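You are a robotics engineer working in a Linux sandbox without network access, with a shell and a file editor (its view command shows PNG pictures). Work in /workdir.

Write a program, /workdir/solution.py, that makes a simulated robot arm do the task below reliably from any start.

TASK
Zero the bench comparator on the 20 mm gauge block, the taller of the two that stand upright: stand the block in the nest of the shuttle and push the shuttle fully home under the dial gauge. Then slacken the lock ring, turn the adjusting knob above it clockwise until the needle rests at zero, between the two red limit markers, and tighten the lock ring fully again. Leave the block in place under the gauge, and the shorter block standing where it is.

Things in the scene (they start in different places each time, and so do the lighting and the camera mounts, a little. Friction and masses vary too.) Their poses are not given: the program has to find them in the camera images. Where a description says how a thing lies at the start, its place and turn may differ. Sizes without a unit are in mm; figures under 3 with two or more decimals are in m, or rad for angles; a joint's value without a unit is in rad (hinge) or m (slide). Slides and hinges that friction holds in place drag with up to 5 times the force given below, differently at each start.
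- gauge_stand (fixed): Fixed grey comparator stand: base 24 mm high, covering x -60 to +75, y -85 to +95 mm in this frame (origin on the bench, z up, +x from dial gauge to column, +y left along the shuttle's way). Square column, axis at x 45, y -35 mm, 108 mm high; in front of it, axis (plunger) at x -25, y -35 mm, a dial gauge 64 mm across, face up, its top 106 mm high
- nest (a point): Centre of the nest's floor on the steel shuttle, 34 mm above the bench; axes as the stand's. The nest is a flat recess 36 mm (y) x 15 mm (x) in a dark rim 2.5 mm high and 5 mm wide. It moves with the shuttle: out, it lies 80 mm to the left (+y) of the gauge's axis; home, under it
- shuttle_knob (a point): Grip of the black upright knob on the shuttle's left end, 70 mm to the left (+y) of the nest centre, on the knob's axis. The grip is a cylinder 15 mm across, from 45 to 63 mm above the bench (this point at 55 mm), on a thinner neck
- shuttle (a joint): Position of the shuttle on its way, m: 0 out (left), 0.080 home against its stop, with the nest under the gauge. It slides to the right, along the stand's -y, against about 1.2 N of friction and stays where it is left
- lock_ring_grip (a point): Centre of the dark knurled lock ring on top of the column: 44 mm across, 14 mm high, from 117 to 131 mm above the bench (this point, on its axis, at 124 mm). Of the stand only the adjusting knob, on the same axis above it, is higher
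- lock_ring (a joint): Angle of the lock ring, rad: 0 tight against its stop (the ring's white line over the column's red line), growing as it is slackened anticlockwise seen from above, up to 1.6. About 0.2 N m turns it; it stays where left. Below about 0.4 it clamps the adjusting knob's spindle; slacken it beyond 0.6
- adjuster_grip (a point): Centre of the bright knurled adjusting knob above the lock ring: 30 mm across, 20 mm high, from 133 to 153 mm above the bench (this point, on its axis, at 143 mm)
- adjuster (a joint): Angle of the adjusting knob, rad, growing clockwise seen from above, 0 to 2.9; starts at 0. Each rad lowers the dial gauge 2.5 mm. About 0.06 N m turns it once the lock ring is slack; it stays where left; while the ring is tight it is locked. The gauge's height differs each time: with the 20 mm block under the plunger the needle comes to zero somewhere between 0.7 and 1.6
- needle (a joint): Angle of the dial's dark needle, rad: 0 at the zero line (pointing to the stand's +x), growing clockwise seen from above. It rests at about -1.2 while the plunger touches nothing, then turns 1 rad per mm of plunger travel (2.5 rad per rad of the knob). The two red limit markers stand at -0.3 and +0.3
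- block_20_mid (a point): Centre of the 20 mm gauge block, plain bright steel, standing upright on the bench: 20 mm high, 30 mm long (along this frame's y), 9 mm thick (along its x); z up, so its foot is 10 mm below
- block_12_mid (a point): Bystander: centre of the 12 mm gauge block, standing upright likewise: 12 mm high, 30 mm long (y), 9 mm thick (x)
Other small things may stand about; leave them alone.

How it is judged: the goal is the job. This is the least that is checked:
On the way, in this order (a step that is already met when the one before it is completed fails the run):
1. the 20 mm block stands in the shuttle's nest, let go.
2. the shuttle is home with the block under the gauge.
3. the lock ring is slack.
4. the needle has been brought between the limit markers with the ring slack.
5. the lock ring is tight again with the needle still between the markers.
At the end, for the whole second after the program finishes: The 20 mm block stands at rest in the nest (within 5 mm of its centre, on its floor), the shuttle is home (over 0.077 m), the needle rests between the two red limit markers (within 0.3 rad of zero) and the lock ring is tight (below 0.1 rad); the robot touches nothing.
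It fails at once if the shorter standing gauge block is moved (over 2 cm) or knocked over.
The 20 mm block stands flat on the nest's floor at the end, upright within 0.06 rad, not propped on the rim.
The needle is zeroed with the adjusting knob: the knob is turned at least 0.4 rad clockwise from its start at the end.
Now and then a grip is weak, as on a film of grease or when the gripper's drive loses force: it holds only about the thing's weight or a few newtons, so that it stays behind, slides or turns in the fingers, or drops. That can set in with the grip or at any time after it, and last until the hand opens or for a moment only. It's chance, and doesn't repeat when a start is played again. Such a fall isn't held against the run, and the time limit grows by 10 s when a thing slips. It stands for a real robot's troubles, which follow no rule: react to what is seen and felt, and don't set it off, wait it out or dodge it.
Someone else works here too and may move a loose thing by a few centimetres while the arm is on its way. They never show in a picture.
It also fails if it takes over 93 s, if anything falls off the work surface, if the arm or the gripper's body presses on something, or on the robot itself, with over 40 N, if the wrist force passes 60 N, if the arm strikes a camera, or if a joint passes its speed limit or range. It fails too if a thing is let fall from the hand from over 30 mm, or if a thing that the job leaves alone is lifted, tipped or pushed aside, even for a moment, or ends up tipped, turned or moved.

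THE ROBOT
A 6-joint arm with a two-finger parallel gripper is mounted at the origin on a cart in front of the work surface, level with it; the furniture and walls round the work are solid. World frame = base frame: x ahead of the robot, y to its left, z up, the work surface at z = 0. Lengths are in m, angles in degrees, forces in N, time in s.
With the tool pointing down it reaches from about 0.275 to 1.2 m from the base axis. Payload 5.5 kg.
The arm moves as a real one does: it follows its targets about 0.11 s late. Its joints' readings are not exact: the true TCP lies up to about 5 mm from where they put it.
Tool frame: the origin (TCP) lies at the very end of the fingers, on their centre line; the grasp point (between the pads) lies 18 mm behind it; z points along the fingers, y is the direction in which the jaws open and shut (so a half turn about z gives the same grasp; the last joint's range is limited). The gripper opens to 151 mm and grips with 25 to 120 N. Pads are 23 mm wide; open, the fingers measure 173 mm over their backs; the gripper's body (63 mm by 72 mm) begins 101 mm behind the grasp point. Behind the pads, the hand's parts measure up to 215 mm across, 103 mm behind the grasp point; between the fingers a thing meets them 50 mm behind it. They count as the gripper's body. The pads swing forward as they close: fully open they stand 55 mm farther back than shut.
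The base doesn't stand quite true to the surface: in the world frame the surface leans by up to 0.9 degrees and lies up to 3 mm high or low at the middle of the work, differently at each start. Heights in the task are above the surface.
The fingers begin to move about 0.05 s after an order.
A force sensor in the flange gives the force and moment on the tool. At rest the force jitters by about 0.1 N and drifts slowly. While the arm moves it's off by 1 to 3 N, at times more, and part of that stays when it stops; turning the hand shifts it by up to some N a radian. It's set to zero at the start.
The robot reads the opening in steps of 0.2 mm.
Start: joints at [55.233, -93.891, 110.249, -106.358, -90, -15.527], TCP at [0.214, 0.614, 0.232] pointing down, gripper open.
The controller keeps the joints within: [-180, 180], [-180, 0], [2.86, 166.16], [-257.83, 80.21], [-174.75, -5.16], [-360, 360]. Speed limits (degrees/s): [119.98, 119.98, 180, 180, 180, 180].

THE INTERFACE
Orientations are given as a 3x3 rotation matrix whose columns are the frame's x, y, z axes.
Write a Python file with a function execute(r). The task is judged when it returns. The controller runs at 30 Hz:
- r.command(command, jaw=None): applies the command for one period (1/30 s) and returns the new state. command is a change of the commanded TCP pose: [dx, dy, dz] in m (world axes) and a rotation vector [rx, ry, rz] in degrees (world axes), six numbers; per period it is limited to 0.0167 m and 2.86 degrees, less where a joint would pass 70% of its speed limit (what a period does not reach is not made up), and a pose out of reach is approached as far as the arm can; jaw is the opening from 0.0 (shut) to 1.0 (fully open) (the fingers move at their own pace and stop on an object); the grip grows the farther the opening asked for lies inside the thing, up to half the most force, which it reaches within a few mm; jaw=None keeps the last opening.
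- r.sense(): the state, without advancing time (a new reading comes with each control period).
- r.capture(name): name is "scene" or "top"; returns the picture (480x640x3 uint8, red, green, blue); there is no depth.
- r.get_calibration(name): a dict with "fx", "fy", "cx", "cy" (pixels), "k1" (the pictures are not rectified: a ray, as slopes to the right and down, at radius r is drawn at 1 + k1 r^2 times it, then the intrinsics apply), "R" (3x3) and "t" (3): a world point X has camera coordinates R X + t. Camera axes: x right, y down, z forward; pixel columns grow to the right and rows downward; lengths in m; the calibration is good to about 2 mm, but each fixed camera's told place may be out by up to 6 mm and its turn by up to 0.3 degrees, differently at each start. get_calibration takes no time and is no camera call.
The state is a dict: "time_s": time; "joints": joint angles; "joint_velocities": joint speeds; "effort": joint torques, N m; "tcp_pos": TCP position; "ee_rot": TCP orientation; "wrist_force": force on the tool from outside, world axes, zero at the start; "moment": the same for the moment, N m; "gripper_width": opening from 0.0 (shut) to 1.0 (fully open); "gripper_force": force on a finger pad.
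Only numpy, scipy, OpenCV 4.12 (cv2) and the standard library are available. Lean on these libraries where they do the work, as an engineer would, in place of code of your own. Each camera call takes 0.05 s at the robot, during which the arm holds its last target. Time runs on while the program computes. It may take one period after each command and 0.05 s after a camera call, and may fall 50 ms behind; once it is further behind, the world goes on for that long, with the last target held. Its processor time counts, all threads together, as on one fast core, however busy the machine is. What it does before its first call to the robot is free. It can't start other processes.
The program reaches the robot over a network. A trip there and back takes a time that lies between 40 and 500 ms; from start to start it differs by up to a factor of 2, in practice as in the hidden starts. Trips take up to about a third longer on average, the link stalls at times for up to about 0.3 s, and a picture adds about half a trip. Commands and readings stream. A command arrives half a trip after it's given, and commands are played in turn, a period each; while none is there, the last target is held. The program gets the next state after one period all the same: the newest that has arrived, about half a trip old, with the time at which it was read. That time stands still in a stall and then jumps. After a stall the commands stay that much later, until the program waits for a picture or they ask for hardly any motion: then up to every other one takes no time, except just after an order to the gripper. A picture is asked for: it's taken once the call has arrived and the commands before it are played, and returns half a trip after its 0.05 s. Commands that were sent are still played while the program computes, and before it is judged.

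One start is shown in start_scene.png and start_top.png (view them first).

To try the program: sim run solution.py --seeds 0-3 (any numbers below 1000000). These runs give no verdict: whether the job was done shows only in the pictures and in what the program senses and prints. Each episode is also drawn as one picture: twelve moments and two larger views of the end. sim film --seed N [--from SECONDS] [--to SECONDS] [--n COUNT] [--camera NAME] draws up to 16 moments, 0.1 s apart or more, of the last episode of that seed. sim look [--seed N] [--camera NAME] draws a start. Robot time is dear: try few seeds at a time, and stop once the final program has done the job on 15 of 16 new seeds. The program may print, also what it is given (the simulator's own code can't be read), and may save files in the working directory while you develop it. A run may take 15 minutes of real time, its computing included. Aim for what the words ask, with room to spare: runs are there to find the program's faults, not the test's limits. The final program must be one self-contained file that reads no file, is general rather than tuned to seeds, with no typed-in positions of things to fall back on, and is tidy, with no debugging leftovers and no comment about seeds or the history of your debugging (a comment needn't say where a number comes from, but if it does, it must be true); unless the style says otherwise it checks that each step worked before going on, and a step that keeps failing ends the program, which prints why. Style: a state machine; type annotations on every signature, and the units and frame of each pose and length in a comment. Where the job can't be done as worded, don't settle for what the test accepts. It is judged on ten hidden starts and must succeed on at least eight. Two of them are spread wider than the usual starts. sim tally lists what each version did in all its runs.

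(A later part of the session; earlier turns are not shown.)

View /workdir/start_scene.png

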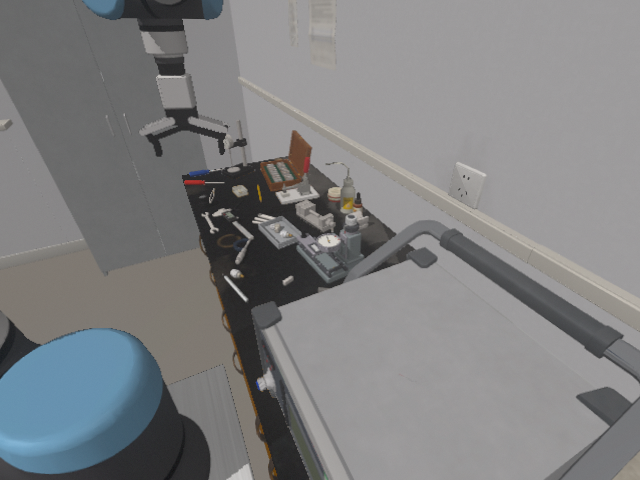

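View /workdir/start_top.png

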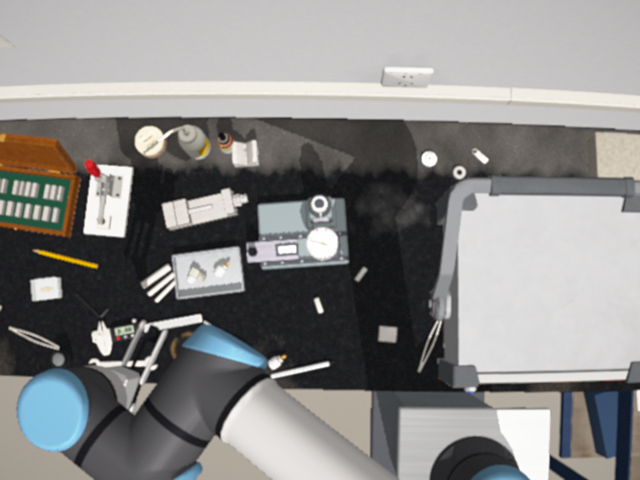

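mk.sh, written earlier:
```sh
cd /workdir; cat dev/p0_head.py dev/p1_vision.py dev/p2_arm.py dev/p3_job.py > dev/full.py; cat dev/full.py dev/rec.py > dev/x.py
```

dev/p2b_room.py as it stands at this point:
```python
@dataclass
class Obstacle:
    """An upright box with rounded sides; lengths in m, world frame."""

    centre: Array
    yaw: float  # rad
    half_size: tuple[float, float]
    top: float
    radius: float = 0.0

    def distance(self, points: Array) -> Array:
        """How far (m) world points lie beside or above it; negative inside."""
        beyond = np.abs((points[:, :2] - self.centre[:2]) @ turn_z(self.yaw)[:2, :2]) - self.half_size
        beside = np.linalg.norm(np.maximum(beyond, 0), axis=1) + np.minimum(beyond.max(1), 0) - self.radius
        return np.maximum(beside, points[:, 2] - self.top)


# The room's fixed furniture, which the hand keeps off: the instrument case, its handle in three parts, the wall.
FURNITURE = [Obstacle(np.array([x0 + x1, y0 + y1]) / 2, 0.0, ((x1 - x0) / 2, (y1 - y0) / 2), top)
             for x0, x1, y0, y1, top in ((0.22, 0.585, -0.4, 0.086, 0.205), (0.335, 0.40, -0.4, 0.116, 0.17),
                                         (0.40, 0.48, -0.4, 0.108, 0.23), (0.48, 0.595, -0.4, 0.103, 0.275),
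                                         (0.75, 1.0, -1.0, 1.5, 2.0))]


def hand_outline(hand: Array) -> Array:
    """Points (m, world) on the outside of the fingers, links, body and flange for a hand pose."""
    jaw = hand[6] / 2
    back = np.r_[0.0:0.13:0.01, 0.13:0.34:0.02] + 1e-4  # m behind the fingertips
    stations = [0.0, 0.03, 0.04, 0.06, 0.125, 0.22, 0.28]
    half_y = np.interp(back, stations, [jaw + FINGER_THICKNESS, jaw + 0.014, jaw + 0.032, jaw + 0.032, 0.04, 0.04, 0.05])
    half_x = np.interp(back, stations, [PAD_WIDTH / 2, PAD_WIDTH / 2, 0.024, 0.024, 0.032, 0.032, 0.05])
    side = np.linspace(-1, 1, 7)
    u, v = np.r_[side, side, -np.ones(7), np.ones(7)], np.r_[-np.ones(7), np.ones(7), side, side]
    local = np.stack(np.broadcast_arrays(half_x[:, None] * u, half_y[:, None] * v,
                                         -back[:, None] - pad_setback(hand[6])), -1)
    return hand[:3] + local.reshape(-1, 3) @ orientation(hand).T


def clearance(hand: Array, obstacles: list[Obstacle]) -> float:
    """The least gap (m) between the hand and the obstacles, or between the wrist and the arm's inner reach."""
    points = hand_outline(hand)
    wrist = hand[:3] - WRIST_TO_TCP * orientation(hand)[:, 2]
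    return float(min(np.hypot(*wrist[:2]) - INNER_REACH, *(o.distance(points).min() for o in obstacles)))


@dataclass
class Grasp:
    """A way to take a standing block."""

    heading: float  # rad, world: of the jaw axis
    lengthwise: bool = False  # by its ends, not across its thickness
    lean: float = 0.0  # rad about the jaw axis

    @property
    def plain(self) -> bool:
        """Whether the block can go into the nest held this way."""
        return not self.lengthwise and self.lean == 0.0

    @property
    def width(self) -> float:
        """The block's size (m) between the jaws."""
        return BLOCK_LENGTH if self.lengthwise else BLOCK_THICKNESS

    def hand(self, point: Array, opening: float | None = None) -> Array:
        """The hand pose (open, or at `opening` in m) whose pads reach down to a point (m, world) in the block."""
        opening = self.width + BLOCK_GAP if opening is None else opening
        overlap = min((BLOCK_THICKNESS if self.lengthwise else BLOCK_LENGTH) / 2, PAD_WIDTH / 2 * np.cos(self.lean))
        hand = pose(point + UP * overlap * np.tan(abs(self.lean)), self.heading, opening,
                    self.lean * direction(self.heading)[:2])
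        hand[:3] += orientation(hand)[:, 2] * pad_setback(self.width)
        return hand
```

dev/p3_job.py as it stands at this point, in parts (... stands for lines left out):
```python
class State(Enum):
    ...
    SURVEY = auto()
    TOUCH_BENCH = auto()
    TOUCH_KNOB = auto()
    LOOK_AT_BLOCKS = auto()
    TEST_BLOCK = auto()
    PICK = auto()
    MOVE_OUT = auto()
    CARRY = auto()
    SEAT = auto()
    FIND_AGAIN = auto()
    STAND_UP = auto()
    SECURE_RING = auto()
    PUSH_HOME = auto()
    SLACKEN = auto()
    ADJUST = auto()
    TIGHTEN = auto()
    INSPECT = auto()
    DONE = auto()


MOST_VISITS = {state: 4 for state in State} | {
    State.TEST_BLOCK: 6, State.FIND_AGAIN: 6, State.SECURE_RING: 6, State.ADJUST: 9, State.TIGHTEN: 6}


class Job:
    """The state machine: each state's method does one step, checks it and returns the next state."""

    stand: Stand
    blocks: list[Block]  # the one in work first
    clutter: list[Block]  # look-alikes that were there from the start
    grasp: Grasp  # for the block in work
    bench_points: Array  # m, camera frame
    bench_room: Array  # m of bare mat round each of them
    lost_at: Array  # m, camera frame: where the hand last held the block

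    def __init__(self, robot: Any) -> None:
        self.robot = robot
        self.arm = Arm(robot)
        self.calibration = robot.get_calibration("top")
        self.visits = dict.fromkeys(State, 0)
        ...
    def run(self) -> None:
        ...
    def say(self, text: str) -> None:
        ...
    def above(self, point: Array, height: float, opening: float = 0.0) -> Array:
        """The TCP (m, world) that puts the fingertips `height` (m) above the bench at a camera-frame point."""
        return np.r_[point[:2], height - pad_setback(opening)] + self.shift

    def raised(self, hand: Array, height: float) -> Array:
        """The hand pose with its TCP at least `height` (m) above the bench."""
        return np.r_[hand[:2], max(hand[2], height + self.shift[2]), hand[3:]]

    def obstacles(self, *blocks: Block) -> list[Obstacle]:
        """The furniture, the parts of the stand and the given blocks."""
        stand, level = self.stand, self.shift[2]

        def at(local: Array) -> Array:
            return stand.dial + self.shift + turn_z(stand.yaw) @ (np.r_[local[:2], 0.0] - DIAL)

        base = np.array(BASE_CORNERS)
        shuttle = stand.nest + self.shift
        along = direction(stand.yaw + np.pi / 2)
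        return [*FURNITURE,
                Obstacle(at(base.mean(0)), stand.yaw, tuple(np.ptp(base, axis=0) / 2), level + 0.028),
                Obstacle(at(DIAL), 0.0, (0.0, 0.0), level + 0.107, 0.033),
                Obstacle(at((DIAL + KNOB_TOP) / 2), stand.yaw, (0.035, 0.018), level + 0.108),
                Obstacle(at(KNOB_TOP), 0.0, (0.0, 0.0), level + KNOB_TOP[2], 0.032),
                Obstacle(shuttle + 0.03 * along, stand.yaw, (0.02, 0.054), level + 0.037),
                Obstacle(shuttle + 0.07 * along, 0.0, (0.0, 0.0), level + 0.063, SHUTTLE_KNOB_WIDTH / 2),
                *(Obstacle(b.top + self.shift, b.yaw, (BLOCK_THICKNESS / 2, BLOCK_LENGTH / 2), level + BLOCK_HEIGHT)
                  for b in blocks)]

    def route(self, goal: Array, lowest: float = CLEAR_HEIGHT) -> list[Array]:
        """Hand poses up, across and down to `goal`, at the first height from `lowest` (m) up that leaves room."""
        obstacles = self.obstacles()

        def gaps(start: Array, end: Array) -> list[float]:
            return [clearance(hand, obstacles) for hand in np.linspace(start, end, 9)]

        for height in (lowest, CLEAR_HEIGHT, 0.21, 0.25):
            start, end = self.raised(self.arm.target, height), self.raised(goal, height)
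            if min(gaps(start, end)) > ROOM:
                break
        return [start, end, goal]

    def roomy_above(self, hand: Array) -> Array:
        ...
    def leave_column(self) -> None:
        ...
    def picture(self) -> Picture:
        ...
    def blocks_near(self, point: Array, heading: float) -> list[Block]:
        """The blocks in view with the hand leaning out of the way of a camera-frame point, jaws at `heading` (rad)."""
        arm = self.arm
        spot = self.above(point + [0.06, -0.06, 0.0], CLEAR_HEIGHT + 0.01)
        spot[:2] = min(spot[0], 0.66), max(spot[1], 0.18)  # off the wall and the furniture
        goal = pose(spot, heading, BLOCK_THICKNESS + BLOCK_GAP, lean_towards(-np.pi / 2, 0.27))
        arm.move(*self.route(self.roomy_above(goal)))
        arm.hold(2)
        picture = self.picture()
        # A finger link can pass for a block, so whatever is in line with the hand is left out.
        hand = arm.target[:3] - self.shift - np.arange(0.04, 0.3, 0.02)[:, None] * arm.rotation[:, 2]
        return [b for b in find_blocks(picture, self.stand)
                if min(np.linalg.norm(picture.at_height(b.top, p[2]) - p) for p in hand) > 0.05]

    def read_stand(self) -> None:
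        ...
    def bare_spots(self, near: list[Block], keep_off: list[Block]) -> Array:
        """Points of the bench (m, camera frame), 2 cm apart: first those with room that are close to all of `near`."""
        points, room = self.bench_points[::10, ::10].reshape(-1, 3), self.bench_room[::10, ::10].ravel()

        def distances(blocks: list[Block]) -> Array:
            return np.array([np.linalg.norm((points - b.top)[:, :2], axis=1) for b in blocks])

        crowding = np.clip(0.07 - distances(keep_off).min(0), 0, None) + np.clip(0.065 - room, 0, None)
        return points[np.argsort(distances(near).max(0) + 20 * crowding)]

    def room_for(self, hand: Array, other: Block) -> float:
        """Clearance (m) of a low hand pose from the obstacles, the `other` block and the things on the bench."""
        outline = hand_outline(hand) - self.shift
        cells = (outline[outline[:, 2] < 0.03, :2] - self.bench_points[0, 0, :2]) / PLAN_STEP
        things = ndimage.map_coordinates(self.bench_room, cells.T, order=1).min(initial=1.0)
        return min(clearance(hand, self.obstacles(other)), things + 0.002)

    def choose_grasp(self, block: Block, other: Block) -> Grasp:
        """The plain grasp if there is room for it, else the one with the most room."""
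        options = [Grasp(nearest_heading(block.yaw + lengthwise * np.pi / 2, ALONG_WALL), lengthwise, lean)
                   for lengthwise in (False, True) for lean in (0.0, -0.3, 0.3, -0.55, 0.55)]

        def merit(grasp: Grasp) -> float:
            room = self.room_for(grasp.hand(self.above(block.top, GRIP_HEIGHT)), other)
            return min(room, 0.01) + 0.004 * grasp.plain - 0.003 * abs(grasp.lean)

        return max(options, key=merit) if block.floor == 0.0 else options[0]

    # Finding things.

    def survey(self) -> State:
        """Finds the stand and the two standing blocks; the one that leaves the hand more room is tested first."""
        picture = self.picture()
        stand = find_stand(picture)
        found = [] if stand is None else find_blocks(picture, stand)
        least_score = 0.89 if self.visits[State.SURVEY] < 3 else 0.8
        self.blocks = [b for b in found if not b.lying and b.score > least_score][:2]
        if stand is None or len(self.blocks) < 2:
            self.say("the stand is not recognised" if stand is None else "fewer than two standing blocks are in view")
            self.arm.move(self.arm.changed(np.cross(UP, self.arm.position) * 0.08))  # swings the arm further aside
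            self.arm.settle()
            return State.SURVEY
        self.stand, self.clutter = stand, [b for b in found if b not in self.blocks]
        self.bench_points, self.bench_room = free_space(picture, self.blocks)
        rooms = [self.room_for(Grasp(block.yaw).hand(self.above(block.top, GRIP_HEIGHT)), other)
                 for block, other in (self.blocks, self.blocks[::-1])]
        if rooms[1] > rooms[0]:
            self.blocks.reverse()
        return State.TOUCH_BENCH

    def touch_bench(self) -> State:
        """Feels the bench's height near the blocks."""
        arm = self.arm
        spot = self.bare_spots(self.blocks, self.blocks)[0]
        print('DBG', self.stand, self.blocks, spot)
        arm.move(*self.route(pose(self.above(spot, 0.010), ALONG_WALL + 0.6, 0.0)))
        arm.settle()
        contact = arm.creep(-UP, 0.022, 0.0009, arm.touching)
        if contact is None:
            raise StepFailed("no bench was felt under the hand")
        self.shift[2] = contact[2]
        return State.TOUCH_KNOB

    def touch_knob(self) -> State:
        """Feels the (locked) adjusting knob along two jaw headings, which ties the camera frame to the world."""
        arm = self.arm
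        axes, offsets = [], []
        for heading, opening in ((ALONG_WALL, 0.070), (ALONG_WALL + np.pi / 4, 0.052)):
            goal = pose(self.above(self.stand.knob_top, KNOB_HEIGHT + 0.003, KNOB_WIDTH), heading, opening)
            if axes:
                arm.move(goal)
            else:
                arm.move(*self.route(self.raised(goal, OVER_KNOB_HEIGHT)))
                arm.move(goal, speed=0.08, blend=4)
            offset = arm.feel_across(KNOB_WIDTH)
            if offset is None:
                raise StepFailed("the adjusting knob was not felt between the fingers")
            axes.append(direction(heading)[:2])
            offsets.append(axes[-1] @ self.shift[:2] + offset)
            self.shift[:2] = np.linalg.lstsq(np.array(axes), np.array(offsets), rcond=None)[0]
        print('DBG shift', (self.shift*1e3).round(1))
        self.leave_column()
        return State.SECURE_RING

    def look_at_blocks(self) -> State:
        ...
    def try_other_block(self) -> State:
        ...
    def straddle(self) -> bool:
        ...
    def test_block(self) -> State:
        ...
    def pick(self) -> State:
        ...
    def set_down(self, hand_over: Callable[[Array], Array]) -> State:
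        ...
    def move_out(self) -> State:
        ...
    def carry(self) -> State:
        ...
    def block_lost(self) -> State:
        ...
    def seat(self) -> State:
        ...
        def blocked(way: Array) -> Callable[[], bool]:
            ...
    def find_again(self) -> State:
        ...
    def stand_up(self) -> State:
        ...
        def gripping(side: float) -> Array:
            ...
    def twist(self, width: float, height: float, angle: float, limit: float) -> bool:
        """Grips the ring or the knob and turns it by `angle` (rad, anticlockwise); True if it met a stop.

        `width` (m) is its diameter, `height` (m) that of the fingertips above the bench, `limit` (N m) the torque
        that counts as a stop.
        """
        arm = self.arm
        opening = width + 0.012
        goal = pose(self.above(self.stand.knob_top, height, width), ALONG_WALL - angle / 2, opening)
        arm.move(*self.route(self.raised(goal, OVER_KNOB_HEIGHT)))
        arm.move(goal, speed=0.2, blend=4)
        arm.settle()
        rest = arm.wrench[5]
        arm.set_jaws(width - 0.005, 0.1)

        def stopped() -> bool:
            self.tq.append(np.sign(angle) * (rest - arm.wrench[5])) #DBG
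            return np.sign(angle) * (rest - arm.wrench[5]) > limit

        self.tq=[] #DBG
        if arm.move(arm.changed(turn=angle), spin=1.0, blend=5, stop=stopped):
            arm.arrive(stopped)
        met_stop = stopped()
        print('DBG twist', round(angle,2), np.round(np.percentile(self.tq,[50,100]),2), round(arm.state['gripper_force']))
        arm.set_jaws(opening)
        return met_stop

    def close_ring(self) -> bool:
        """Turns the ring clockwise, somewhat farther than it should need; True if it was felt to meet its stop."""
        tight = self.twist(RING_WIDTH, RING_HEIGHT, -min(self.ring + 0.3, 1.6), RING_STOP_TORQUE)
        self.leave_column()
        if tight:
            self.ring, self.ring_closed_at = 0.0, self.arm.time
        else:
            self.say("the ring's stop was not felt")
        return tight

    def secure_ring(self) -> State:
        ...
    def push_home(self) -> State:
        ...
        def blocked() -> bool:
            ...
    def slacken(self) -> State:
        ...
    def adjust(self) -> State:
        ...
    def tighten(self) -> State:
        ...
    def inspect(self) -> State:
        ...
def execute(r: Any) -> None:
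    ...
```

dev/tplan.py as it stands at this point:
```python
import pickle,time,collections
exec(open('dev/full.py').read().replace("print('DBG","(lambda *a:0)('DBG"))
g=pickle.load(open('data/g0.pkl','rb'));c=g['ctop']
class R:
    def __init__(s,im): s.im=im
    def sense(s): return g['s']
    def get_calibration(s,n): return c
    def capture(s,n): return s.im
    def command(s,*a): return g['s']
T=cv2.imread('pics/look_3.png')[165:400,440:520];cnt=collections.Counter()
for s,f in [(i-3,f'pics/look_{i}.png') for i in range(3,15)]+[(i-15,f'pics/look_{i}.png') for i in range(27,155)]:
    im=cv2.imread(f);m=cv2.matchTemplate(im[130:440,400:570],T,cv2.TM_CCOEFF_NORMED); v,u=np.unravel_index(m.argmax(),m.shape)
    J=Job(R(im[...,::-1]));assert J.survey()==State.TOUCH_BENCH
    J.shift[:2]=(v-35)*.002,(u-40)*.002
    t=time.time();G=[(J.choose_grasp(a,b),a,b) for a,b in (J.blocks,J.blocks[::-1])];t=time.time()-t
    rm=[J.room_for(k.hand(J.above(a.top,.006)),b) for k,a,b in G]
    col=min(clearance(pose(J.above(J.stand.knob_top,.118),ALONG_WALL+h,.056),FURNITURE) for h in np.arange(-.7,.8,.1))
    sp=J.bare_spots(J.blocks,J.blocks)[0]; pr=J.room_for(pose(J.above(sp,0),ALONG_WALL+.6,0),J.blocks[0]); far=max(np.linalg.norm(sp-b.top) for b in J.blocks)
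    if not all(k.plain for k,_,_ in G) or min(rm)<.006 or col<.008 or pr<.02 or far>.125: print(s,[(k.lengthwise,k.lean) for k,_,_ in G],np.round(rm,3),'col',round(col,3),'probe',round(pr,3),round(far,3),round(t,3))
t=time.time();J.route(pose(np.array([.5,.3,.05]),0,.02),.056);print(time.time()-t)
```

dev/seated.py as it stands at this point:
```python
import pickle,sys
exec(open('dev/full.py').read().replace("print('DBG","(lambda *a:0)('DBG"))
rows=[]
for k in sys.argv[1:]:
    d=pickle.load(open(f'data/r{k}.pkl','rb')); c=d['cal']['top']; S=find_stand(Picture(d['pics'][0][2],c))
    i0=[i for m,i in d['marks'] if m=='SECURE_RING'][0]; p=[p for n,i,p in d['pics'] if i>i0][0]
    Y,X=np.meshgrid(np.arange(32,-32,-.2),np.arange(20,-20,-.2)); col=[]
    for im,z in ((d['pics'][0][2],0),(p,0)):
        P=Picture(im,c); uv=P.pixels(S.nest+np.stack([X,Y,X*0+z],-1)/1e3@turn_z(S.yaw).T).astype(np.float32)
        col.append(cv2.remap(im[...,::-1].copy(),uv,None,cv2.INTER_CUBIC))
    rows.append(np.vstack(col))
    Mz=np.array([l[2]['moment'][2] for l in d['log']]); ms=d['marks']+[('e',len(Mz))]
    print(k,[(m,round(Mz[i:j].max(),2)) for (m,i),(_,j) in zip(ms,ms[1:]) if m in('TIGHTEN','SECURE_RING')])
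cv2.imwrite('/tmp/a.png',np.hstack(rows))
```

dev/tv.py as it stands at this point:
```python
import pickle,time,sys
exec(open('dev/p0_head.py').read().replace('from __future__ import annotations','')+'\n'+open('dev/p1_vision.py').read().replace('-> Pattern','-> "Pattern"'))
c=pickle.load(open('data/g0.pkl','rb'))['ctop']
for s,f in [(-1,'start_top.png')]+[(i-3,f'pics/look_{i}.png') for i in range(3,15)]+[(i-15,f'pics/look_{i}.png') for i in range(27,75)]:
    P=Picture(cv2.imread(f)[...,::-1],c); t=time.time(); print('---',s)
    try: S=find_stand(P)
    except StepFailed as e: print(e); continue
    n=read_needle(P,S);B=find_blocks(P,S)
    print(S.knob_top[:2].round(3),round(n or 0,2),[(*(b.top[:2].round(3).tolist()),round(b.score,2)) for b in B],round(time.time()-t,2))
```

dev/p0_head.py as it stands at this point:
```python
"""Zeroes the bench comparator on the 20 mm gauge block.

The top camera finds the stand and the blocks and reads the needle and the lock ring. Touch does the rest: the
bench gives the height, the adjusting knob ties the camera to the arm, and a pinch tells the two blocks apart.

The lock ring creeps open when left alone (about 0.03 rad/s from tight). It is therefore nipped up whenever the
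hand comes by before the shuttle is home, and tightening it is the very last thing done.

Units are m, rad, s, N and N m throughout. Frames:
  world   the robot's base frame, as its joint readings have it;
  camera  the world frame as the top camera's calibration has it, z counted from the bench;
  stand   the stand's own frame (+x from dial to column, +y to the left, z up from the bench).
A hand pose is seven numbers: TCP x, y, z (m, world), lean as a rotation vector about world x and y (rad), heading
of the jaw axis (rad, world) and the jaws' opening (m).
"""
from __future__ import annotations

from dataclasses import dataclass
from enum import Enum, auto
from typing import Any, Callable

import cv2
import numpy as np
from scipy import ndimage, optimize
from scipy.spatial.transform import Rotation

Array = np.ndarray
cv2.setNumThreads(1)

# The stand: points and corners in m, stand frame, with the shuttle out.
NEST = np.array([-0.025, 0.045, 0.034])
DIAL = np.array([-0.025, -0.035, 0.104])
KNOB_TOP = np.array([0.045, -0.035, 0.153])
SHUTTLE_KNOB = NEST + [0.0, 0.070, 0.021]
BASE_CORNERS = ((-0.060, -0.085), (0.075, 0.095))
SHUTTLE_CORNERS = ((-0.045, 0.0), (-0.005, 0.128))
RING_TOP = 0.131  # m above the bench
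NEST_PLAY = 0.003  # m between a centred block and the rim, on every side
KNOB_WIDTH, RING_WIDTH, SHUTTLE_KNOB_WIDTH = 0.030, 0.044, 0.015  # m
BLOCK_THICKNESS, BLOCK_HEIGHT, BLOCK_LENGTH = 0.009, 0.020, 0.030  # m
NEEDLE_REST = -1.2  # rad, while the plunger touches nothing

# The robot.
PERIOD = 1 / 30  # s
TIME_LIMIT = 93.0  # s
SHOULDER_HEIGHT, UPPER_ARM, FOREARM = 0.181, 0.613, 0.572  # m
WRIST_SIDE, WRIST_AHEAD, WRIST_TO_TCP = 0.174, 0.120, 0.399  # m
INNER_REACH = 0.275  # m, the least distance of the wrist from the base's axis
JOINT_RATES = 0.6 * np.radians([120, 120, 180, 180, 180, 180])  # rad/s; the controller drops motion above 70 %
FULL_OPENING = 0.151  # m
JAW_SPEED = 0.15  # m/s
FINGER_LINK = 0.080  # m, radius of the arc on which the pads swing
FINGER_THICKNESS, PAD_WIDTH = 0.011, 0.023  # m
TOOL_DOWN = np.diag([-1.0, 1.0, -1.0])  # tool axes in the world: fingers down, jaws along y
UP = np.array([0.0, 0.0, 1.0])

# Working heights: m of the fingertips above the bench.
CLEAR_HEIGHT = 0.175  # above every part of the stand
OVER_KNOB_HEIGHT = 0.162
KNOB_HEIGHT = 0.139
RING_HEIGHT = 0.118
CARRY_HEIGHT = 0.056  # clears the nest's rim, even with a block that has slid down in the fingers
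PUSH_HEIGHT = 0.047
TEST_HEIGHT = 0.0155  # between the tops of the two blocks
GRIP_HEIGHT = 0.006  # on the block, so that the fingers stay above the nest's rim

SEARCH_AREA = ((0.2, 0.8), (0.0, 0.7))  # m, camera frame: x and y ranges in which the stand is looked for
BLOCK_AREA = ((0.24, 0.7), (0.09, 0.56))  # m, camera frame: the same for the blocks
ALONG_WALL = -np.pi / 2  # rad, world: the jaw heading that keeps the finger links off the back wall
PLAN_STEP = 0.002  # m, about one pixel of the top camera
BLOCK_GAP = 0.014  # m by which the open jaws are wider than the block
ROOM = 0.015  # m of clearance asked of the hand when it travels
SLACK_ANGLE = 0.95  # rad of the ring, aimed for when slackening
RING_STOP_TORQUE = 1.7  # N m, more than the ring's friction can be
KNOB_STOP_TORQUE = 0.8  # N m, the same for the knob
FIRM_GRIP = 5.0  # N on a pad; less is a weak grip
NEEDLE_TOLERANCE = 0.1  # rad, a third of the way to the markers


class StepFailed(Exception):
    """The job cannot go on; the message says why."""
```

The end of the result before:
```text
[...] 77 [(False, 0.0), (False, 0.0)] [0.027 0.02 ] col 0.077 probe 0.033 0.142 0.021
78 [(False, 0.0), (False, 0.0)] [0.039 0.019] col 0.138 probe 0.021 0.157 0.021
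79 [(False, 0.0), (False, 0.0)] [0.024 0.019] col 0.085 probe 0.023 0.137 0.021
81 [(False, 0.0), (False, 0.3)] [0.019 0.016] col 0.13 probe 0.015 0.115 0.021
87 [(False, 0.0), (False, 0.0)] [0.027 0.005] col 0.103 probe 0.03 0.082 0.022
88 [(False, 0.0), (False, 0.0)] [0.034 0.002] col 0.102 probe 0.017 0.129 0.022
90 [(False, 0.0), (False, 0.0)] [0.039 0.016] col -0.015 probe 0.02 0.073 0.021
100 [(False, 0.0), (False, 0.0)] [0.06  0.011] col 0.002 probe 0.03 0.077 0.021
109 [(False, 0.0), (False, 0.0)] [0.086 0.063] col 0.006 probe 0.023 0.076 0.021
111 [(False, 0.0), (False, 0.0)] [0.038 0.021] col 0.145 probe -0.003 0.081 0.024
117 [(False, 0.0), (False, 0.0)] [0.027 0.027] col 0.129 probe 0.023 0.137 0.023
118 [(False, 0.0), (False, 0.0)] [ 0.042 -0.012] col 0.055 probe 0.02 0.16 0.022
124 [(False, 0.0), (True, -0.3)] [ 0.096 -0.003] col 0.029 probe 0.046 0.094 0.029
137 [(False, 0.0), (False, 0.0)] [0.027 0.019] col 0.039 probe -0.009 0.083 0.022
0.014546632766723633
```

```bash
cd /workdir; cat > dev/sub.py <<'E'
def sub(f,*pairs):
    s=open(f).read()
    for a,b in pairs:
        if isinstance(a,tuple): a=s[s.index(a[0]):s.index(a[1])]
        assert s.count(a)==1,(f,a,s.count(a))
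        s=s.replace(a,b)
    open(f,'w').write(s)
E
python3 - <<'E'
import sys;sys.path.insert(0,'dev')
from sub import sub
sub('dev/p2b_room.py',
("    radius: float = 0.0\n","    radius: float = 0.0\n    bottom: float = -1.0\n"),
("lie beside or above it;","lie beside, above or below it;"),
("        return np.maximum(beside, points[:, 2] - self.top)","        return np.max([beside, points[:, 2] - self.top, self.bottom - points[:, 2]], axis=0)"),
(("# The room's fixed furniture","def hand_outline"),'''# The room's fixed furniture, which the hand keeps off, as x, y and z ranges (m, world).
FURNITURE = [Obstacle(np.array([sum(x), sum(y)]) / 2, 0.0, (np.ptp(x) / 2, np.ptp(y) / 2), z[1], bottom=z[0])
             for x, y, z in (((0.22, 0.585), (-0.4, 0.086), (-1.0, 0.205)),  # the instrument case
                             ((0.335, 0.40), (-0.4, 0.116), (0.06, 0.17)),  # its handle, in three parts
                             ((0.40, 0.48), (-0.4, 0.108), (0.12, 0.23)),
                             ((0.48, 0.595), (-0.4, 0.103), (0.19, 0.275)),
                             ((0.75, 1.0), (-1.0, 1.5), (0.19, 0.24)),  # the trunking on the back wall
                             ((0.76, 1.0), (-1.0, 1.5), (-1.0, 2.0)))]  # the back wall


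'''),
("stations = [0.0, 0.03, 0.04, 0.06, 0.125, 0.22, 0.28]","stations = [0.0, 0.03, 0.04, 0.06, 0.125, 0.28]"),
("[jaw + FINGER_THICKNESS, jaw + 0.014, jaw + 0.032, jaw + 0.032, 0.04, 0.04, 0.05])","[jaw + FINGER_THICKNESS, jaw + 0.014, jaw + 0.032, jaw + 0.032, 0.04, 0.04])"),
("0.024, 0.024, 0.032, 0.032, 0.05])","0.024, 0.024, 0.032, 0.036])"))
sub('dev/p3_job.py',
("    def obstacles(self,",'''    def withdrawn(self, hand: Array, height: float) -> Array:
        """The hand pose raised to `height` (m) by backing off along the fingers, at most 6 cm sideways."""
        high, fingers = self.raised(hand, height), orientation(hand)[:, 2]
        aside = fingers[:2] * (high[2] - hand[2]) / fingers[2]
        high[:2] += aside * min(1.0, 0.06 / (np.linalg.norm(aside) + 1e-9))
        return high

    def obstacles(self,'''),
("start, end = self.raised(self.arm.target, height), self.raised(goal, height)","start, end = self.withdrawn(self.arm.target, height), self.withdrawn(goal, height)"),
(("    def room_for(","    # Finding things."),'''    def room_for(self, hand: Array, other: Block) -> float:
        """Clearance (m) on the way down to a hand pose, from obstacles, the `other` block and things on the bench."""
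        outline = hand_outline(hand) - self.shift
        cells = (outline[outline[:, 2] < 0.03, :2] - self.bench_points[0, 0, :2]) / PLAN_STEP
        things = ndimage.map_coordinates(self.bench_room, cells.T, order=1).min(initial=1.0)
        obstacles = self.obstacles(other)
        way_down = np.linspace(self.withdrawn(hand, CLEAR_HEIGHT), hand, 6)
        return min(things + 0.002, *(clearance(h, obstacles) for h in way_down))

    def choose_grasp(self, block: Block, other: Block) -> Grasp:
        """The plain grasp if there is room for it, else the one with the most room."""
        options = [Grasp(nearest_heading(block.yaw + lengthwise * np.pi / 2, ALONG_WALL), lengthwise, lean)
                   for lengthwise in (False, True) for lean in (0.0, -0.3, 0.3, -0.55, 0.55)]

        def merit(grasp: Grasp) -> float:
            room = self.room_for(grasp.hand(self.above(block.top, GRIP_HEIGHT)), other)
            return min(room, 0.01) + 0.004 * grasp.plain - 0.003 * abs(grasp.lean)

        return options[0] if block.floor > 0.0 or merit(options[0]) >= 0.01 else max(options, key=merit)

    def column_has_room(self, heading: float, opening: float, gap: float) -> bool:
        """Whether a hand at the column stays `gap` (m) off the furniture with its jaws at `heading` (rad)."""
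        return clearance(pose(self.above(self.stand.knob_top, 0.15), heading, opening), FURNITURE) > gap

'''),
(("        spot = self.bare_spots(self.blocks, self.blocks)[0]","        arm.settle()\n        contact = arm.creep(-UP, 0.022"),'''        hands = (pose(self.above(spot, 0.010), ALONG_WALL + 0.6, 0.0)
                 for spot in self.bare_spots(self.blocks, self.blocks)[:80])
        goal = next((hand for hand in hands if self.room_for(hand, self.blocks[0]) > 0.022), None)
        if goal is None:
            raise StepFailed("there is no bare spot at which to feel the bench")
        arm.move(*self.route(goal))
'''),
("        for heading, opening in ((ALONG_WALL, 0.070), (ALONG_WALL + np.pi / 4, 0.052)):",
"""        second = (ALONG_WALL + 0.8, 0.052)
        if not self.column_has_room(*second, 0.012):
            second = (ALONG_WALL + 0.5, 0.045)
        for heading, opening in ((ALONG_WALL, 0.070), second):"""),
(("        goal = pose(self.above(self.stand.knob_top, height, width), ALONG_WALL - angle / 2, opening)","    def close_ring"),'''        # Near the wall the turn is made in several short bites.
        bites = next((n for n in (1, 2) if self.column_has_room(ALONG_WALL + angle / n / 2, opening, 0.005)), 3)
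        goal = pose(self.above(self.stand.knob_top, height, width), ALONG_WALL - angle / bites / 2, opening)
        arm.move(*self.route(self.raised(goal, OVER_KNOB_HEIGHT)))
        for _ in range(bites):
            arm.move(goal, speed=0.2, blend=4)
            arm.settle()
            rest = arm.wrench[5]

            def stopped() -> bool:
                self.tq.append(np.sign(angle) * (rest - arm.wrench[5])) #DBG
                return np.sign(angle) * (rest - arm.wrench[5]) > limit

            self.tq=[] #DBG
            arm.set_jaws(width - 0.005, 0.1)
            if arm.move(arm.changed(turn=angle / bites), spin=1.0, blend=5, stop=stopped):
                arm.arrive(stopped)
            met_stop = stopped()
            print('DBG twist', round(angle,2), bites, np.round(np.percentile(self.tq,[50,100]),2), round(arm.state['gripper_force']))
            arm.set_jaws(opening)
            if met_stop:
                return True
        return False

'''))
sub('dev/tplan.py',("sp=J.bare_spots(J.blocks,J.blocks)[0]; pr=J.room_for(pose(J.above(sp,0),ALONG_WALL+.6,0),J.blocks[0]);","k,sp=next((k,sp) for k,sp in enumerate(J.bare_spots(J.blocks,J.blocks)) if J.room_for(pose(J.above(sp,0.01),ALONG_WALL+.6,0),J.blocks[0])>.022); pr=k;"),("pr<.02 or far>.125","pr>5 or far>.15"),("knob_top,.118","knob_top,.15"))
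E
sh dev/mk.sh; python3 dev/tplan.py; python3 -c "
import cv2,numpy as np
cv2.imwrite('/tmp/a.png',np.hstack([cv2.resize(cv2.imread(f'pics/look_{s+15}.png')[130:390,240:480],None,fx=2,fy=2,interpolation=cv2.INTER_CUBIC) for s in (118,88,26,37)]))"
```

View /tmp/a.png

```text
13 [(False, 0.0), (True, 0.0)] [0.027 0.013] col 0.131 probe 0 0.086 0.078
26 [(False, 0.0), (True, -0.3)] [0.019 0.017] col 0.107 probe 0 0.144 0.079
27 [(False, 0.0), (False, 0.0)] [0.079 0.049] col -0.0 probe 0 0.086 0.013
29 [(False, 0.0), (False, -0.55)] [0.063 0.016] col 0.12 probe 0 0.096 0.077
34 [(False, 0.0), (False, 0.0)] [0.026 0.015] col 0.099 probe 1 0.193 0.013
37 [(False, 0.0), (False, 0.0)] [0.034 0.019] col 0.048 probe 0 0.191 0.013
41 [(False, 0.0), (False, 0.0)] [0.063 0.005] col 0.093 probe 0 0.095 0.077
43 [(False, 0.3), (True, 0.0)] [0.012 0.015] col 0.085 probe 0 0.098 0.145
45 [(False, 0.0), (False, -0.3)] [0.056 0.026] col 0.045 probe 0 0.078 0.078
49 [(False, 0.0), (True, 0.0)] [0.027 0.014] col 0.118 probe 0 0.077 0.079
54 [(False, 0.0), (False, 0.0)] [0.036 0.019] col 0.098 probe 2 0.277 0.013
63 [(False, 0.0), (False, 0.0)] [0.019 0.018] col 0.025 probe 0 0.151 0.013
70 [(False, 0.0), (True, 0.0)] [0.019 0.01 ] col 0.013 probe 0 0.074 0.075
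78 [(False, 0.0), (False, 0.0)] [0.039 0.019] col 0.142 probe 0 0.157 0.013
81 [(False, 0.0), (False, 0.3)] [0.019 0.026] col 0.13 probe 5 0.221 0.075
87 [(False, 0.0), (False, 0.0)] [0.027 0.005] col 0.111 probe 0 0.082 0.077
90 [(False, 0.0), (False, 0.0)] [0.049 0.016] col -0.001 probe 0 0.073 0.013
100 [(False, 0.0), (False, 0.0)] [0.06  0.011] col 0.002 probe 0 0.077 0.013
118 [(False, 0.0), (True, 0.55)] [ 0.042 -0.007] col 0.055 probe 0 0.16 0.08
124 [(False, 0.0), (True, -0.3)] [0.096 0.012] col 0.042 probe 0 0.094 0.075
0.016600847244262695
```

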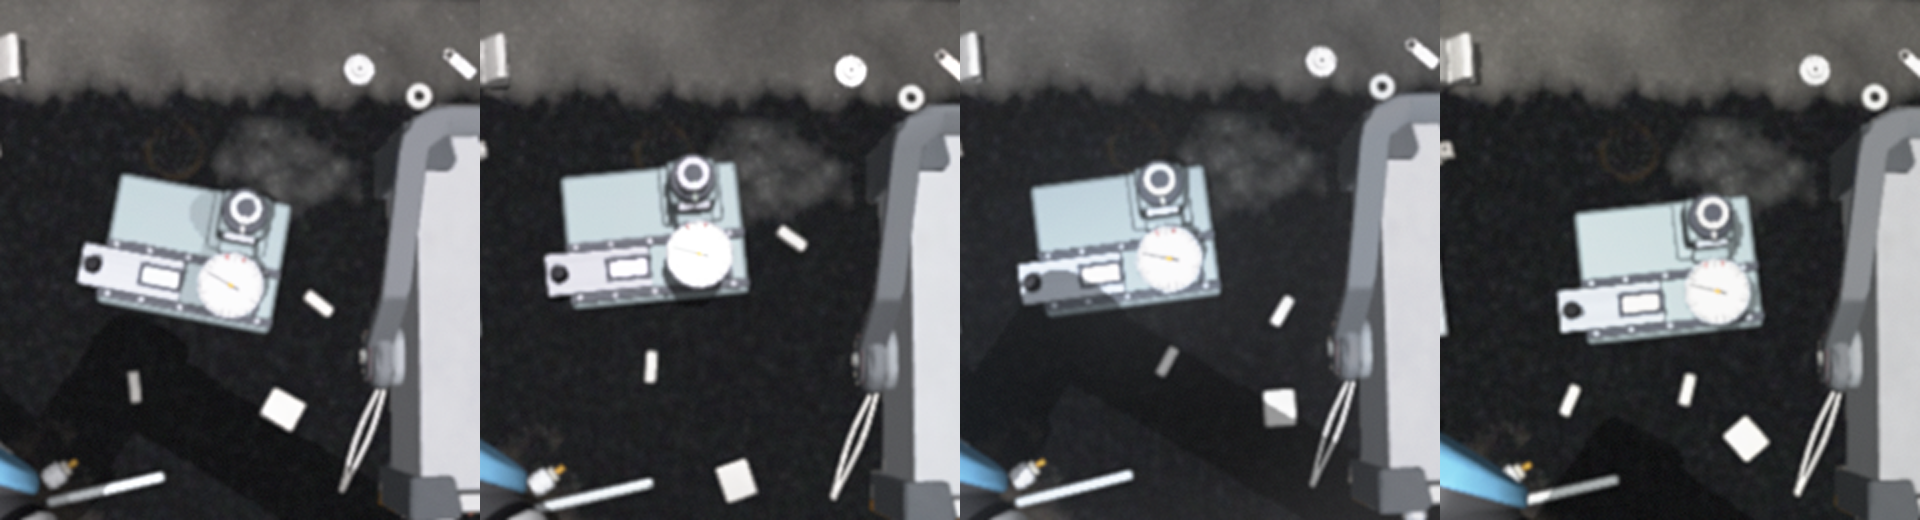

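```bash
cd /workdir; python3 - <<'E'
import sys;sys.path.insert(0,'dev')
from sub import sub
sub('dev/p2b_room.py',("in three parts","in four parts"),
("""((0.48, 0.595), (-0.4, 0.103), (0.19, 0.275)),
""","""((0.48, 0.572), (-0.4, 0.103), (0.19, 0.275)),
                             ((0.572, 0.595), (-0.4, 0.088), (0.19, 0.28)),
"""))
sub('dev/p0_head.py',("ROOM = 0.015","LEVEL_RANGE = 0.125  # m from where it was felt within which the bench's height is trusted to tell the blocks apart\nROOM = 0.015"))
sub('dev/p3_job.py',
("State.TEST_BLOCK: 6,","State.TEST_BLOCK: 8,"),
("np.clip(0.065 - room, 0, None)","np.clip(0.045 - room, 0, None)"),
("    lost_at: Array ","    felt_at: Array  # m, camera frame: where the bench's height was felt\n    lost_at: Array "),
(("    def touch_bench(","        arm.settle()\n        contact = arm.creep(-UP, 0.022"),'''    def feeling_pose(self, near: list[Block]) -> Array:
        """The shut hand's pose 1 cm above the bare spot nearest to the given blocks."""
        for spot in self.bare_spots(near, self.blocks)[:80]:
            hand = pose(self.above(spot, 0.010), ALONG_WALL + 0.6, 0.0)
            if self.room_for(hand, self.blocks[0]) > 0.022:
                return hand
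        raise StepFailed("there is no bare spot at which to feel the bench")

    def touch_bench(self) -> State:
        """Feels the bench's height near both blocks or, if they are too far apart for that, near the one in work."""
        arm = self.arm
        goal = self.feeling_pose(self.blocks)
        if any(np.linalg.norm((goal[:3] - self.shift - b.top)[:2]) > LEVEL_RANGE - 0.02 for b in self.blocks):
            goal = self.feeling_pose(self.blocks[:1])
        arm.move(*self.route(goal))
'''),
("""        self.shift[2] = contact[2]
        return State.TOUCH_KNOB""","""        self.shift[2] = contact[2]
        self.felt_at = contact - self.shift
        return State.TEST_BLOCK if self.visits[State.TOUCH_KNOB] else State.TOUCH_KNOB"""),
("""        arm = self.arm
        if not self.straddle():
            return State.LOOK_AT_BLOCKS""","""        arm = self.arm
        too_far = np.linalg.norm((self.blocks[0].top - self.felt_at)[:2]) > LEVEL_RANGE
        if too_far and self.visits[State.TOUCH_BENCH] < 3:
            return State.TOUCH_BENCH
        if not self.straddle():
            return State.LOOK_AT_BLOCKS"""))
E
sh dev/mk.sh; python3 dev/tplan.py | awk '{print $1,$(NF-5),$(NF-1)}' | tr '\n' ';'; sim run dev/x.py --seeds 29,49,90,26 2>&1 | grep -v "DBG needle\|DBG ring\|DBG Stand\|DBG \[\|DBG gain" | cut -c1-200
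```

```text
13 col 0.086;26 col 0.132;29 col 0.096;41 col 0.095;43 col 0.078;45 col 0.078;49 col 0.077;54 col 0.168;70 col 0.074;78 col 0.15;81 col 0.106;87 col 0.082;90 col 0.073;118 col 0.145;124 col 0.094;seed 29: ran (78.65 s, 1.2 s of it while the program computed)
  peaks (forces smoothed over 0.04 s; joint_speed as a share of its limit): {'wrist_N': 28.95, 'joint_speed': 0.59}
  printed:
      0.0 s  SURVEY
      0.0 s  TOUCH_BENCH
      4.8 s  TOUCH_KNOB
    DBG shift [ 6.5 -4.8  3. ]
     11.1 s  SECURE_RING
     12.1 s  needle -1.22 rad, ring 0.28 rad
    DBG twist -0.58 1 [0.29 1.71] 60
     15.0 s  LOOK_AT_BLOCKS
    DBG moved {0: (array([0., 0., 0.]), 0.95)}
     15.8 s  TEST_BLOCK
    DBG grasp Grasp(heading=np.float64(-2.132620091949126), lengthwise=False, lean=0.0) 0.06391701
     19.3 s  LOOK_AT_BLOCKS
    DBG moved {0: (array([-0.2,  0.3,  0. ]), 0.92), 1: (array([ 0., -0.,  0.]), 0.95)}
     21.1 s  TEST_BLOCK
    DBG grasp Grasp(heading=np.float64(-0.6955639831447744), lengthwise=False, lean=-0.55) 0.015197138827832024
     25.1 s  PICK
     25.8 s  MOVE_OUT
    DBG setdown [ 0.04059897 -0.01356671 -8.77386416] 21.988244354724884
     29.4 s  FIND_AGAIN
    DBG dropped [Block(top=array([0.40191365, 0.17994735, 0.016     ]), yaw=np.float64(2.407672581785717), score=0.9249925686498978, lying=False, floor=0.0)] [0.4   0.18  0.016]
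    DBG grasp Grasp(heading=np.float64(-0.7339200718040759), lengthwise=False, lean=0.0) 0.014606748999402674
     34.1 s  PICK
     34.8 s  CARRY
     37.2 s  SEAT
    DBG floor 0 0 -0.41
    DBG wall None
     41.5 s  the block stands on the rim
    DBG floor 0 1 -2.92
    DBG wall 3.86
     44.4 s  SECURE_RING
     46.1 s  needle -1.22 rad, ring 0.53 rad
    DBG twist -0.83 1 [0.27 1.94] 60
     49.2 s  PUSH_HOME
    DBG home 0.31826737863373794
     55.6 s  SLACKEN
    DBG twist 0.75 1 [0.17 0.25] 60
     59.6 s  needle -1.22 rad, ring 0.96 rad
     59.6 s  ADJUST
    DBG twist -0.8 1 [0.03 0.12] 54
     63.4 s  needle -1.09 rad, ring 1.02 rad
     63.4 s  ADJUST
    DBG twist -0.73 1 [0.07 0.13] 54
     67.1 s  needle -0.14 rad, ring 1.07 rad
     67.1 s  ADJUST
    DBG twist -0.11 1 [0.13 0.2 ] 54
     69.9 s  needle +0.03 rad, ring 1.11 rad
     69.9 s  TIGHTEN
    DBG twist -1.41 1 [0.21 2.51] 60
     73.8 s  INSPECT
     74.7 s  needle +0.03 rad, ring 0.04 rad
     74.7 s  TIGHTEN
    DBG twist -0.34 1 [0.34 2.38] 60
     77.2 s  DONE
    saved 18
seed 49: ran (80.62 s, 1.11 s of it while the program computed)
  peaks (forces smoothed over 0.04 s; joint_speed as a share of its limit): {'wrist_N': 30.68, 'joint_speed': 0.59}; upsets: ['block_20 was moved 26 mm at 1.8 s']
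  printed:
      0.0 s  SURVEY
      0.0 s  TOUCH_BENCH
      5.5 s  TOUCH_KNOB
    DBG shift [ 2.2 -1.8  1.6]
     12.2 s  SECURE_RING
     13.2 s  needle -1.21 rad, ring 0.26 rad
    DBG twist -0.56 1 [0.29 2.23] 60
     16.2 s  LOOK_AT_BLOCKS
    DBG moved {0: (array([-1.7, -0.2,  0. ]), 0.95), 1: (array([ 6.8, 24.6,  0. ]), 0.95)}
     17.0 s  TEST_BLOCK
    DBG grasp Grasp(heading=np.float64(-1.263880115398826), lengthwise=False, lean=0.0) 0.03740573852151588
     20.8 s  TEST_BLOCK
    DBG grasp Grasp(heading=np.float64(-1.3851559395672592), lengthwise=True, lean=0.3) 0.01771993887415417
     24.1 s  PICK
     24.9 s  MOVE_OUT
    DBG setdown [ 0.15797478  0.06239239 -6.92142706] 26.44513875246048
     28.3 s  FIND_AGAIN
    DBG dropped [Block(top=array([0.40018055, 0.37995005, 0.016     ]), yaw=np.float64(-2.962910103484597), score=0.9397115408587279, lying=False, floor=0.0)] [0.4   0.38  0.016]
    DBG grasp Grasp(heading=np.float64(-2.962910103484597), lengthwise=False, lean=0.0) 0.01880421445947136
     33.0 s  PICK
     33.8 s  CARRY
     34.2 s  the block has slipped from the fingers
     34.3 s  FIND_AGAIN
    DBG dropped [Block(top=array([0.39943638, 0.37966908, 0.016     ]), yaw=np.float64(-2.9750668800816693), score=0.9407759969560417, lying=False, floor=0.0)] [0.4001423  0.37962745 0.03054102]
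    DBG grasp Grasp(heading=np.float64(-2.9750668800816693), lengthwise=False, lean=0.0) 0.01880421445947136
     39.5 s  PICK
     40.3 s  CARRY
     41.3 s  SEAT
    DBG floor 0 0 -2.06
    DBG wall 3.26
     46.3 s  SECURE_RING
     48.0 s  needle -1.21 rad, ring 0.51 rad
    DBG twist -0.81 1 [0.28 2.49] 60
     51.4 s  PUSH_HOME
    DBG home -0.2698629161503906
     56.5 s  SLACKEN
    DBG twist 0.75 1 [0.24 0.3 ] 60
     60.7 s  needle -1.21 rad, ring 0.92 rad
     60.7 s  ADJUST
    DBG twist -0.8 1 [0.09 0.11] 55
     64.6 s  needle -1.22 rad, ring 0.97 rad
     64.6 s  ADJUST
    DBG twist -0.58 1 [0.1  0.15] 55
     68.2 s  needle -0.74 rad, ring 1.02 rad
     68.2 s  ADJUST
    DBG twist -0.49 1 [0.12 0.16] 55
     71.7 s  needle -0.01 rad, ring 1.06 rad
     71.7 s  TIGHTEN
    DBG twist -1.36 1 [0.3  1.99] 60
     75.7 s  INSPECT
     76.5 s  needle -0.01 rad, ring 0.01 rad
     76.5 s  TIGHTEN
    DBG twist -0.31 1 [0.32 1.93] 60
     79.2 s  DONE
    saved 19
seed 90: ran (58.66 s, 0.57 s of it while the program computed)
  peaks (forces smoothed over 0.04 s; joint_speed as a share of its limit): {'wrist_N': 24.05, 'joint_speed': 0.55}; upsets: ['block_20 was moved 30 mm at 1.5 s']
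  printed:
      0.0 s  SURVEY
      0.0 s  TOUCH_BENCH
      4.8 s  TOUCH_KNOB
    DBG shift [-2.6  1.1  1.9]
     10.5 s  SECURE_RING
     11.6 s  needle -1.21 rad, ring 0.27 rad
    DBG twist -0.57 1 [0.32 1.96] 60
     14.2 s  LOOK_AT_BLOCKS
    DBG moved {0: (array([10.9, 27.5,  0. ]), 0.94), 1: (array([ 0.5, -0.1,  0. ]), 0.96)}
     15.2 s  TEST_BLOCK
    DBG grasp Grasp(heading=np.float64(-0.9222319367867771), lengthwise=False, lean=0.0) 0.053425817219500585
     18.7 s  PICK
     19.4 s  CARRY
     20.9 s  SEAT
    DBG floor 0 0 1.22
    DBG wall 4.28
     24.9 s  SECURE_RING
     26.7 s  needle -1.20 rad, ring 0.26 rad
    DBG twist -0.56 1 [0.33 1.71] 60
     29.3 s  PUSH_HOME
    DBG home 0.5112491801941612
     34.2 s  SLACKEN
    DBG twist 0.75 1 [0.26 0.34] 60
     39.0 s  needle -1.21 rad, ring 0.96 rad
     39.0 s  ADJUST
    DBG twist -0.8 1 [0.15 0.19] 54
     42.7 s  needle -1.03 rad, ring 1.01 rad
     42.7 s  ADJUST
    DBG twist -0.69 1 [0.15 0.23] 54
     46.2 s  needle -0.14 rad, ring 1.04 rad
     46.2 s  ADJUST
    DBG twist -0.11 1 [0.13 0.18] 54
     48.9 s  needle +0.02 rad, ring 1.10 rad
     48.9 s  TIGHTEN
    DBG twist -1.4 2 [0.35 0.39] 60
    DBG twist -1.4 2 [0.31 1.73] 60
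     54.3 s  INSPECT
     54.9 s  needle +0.05 rad, ring 0.04 rad
     54.9 s  TIGHTEN
    DBG twist -0.34 1 [0.32 1.92] 60
     57.3 s  DONE
    saved 17
seed 26: ran (84.36 s, 1.39 s of it while the program computed)
  peaks (forces smoothed over 0.04 s; joint_speed as a share of its limit): {'wrist_N': 34.83, 'joint_speed': 0.6}
  printed:
      0.0 s  SURVEY
      0.0 s  TOUCH_BENCH
      5.6 s  TOUCH_KNOB
    DBG shift [10.  -6.7 -0.6]
     11.0 s  SECURE_RING
     11.9 s  needle -1.22 rad, ring 0.25 rad
    DBG twist -0.55 1 [0.31 1.9 ] 60
     14.7 s  LOOK_AT_BLOCKS
    DBG moved {0: (array([-0.2,  0.2,  0. ]), 0.95)}
     15.4 s  TEST_BLOCK
    DBG grasp Grasp(heading=np.float64(-2.087802620424637), lengthwise=False, lean=0.0) 0.01880421445947136
     18.9 s  LOOK_AT_BLOCKS
    DBG moved {0: (array([-0.,  0.,  0.]), 0.94), 1: (array([0., 0., 0.]), 0.95)}
     20.0 s  TEST_BLOCK
     20.0 s  TOUCH_BENCH
     25.1 s  TEST_BLOCK
     25.1 s  TOUCH_BENCH
     29.7 s  TEST_BLOCK
    DBG grasp Grasp(heading=np.float64(-0.5460038474821944), lengthwise=True, lean=-0.3) 0.017974421860583067
     33.3 s  PICK
     34.0 s  MOVE_OUT
    DBG setdown [ 0.14403435  0.01142151 -7.9602404 ] 26.26625418663025
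     38.0 s  FIND_AGAIN
    DBG dropped [Block(top=array([0.28039998, 0.219725  , 0.016     ]), yaw=np.float64(-2.118900584454192), score=0.940093794073342, lying=False, floor=0.0)] [0.28  0.22  0.016]
    DBG grasp Grasp(heading=np.float64(-2.118900584454192), lengthwise=False, lean=0.0) 0.022103954
     42.2 s  PICK
     43.0 s  CARRY
     43.4 s  the block has slipped from the fingers
     43.5 s  FIND_AGAIN
    DBG dropped [Block(top=array([0.28021567, 0.22005103, 0.016     ]), yaw=np.float64(-2.122732107638272), score=0.939649386711528, lying=False, floor=0.0)] [0.28063865 0.22068653 0.03052228]
    DBG grasp Grasp(heading=np.float64(-2.122732107638272), lengthwise=False, lean=0.0) 0.0224981
     47.7 s  PICK
     48.4 s  CARRY
     50.0 s  SEAT
    DBG floor 0 0 -1.04
    DBG wall 2.97
     54.2 s  SECURE_RING
     55.8 s  needle -1.22 rad, ring 0.66 rad
    DBG twist -0.96 1 [0.29 1.89] 60
     59.1 s  PUSH_HOME
    DBG home 0.37150633607762834
     64.2 s  SLACKEN
    DBG twist 0.75 1 [0.21 0.26] 60
     68.2 s  needle -1.22 rad, ring 0.91 rad
     68.2 s  ADJUST
    DBG twist -0.8 1 [0.11 0.13] 53
     72.1 s  needle -0.93 rad, ring 0.97 rad
     72.1 s  ADJUST
    DBG twist -0.62 1 [0.13 0.16] 53
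     75.8 s  needle -0.04 rad, ring 1.02 rad
     75.8 s  TIGHTEN
    DBG twist -1.32 1 [0.32 2.33] 60
     79.6 s  INSPECT
     80.4 s  needle -0.04 rad, ring 0.04 rad
     80.4 s  TIGHTEN
    DBG twist -0.34 1 [0.31 2.38] 60
     82.9 s  DONE
    saved 20
seed 26 drawn, picture: /workdir/pics/film_21_26.png
seed 29 drawn, picture: /workdir/pics/film_21_29.png
seed 49 drawn, picture: /workdir/pics/film_21_49.png
seed 90 drawn, picture: /workdir/pics/film_21_90.png
4 run
awk: cmd. line:1: (FILENAME=- FNR=16) fatal: attempt to access field -4
```

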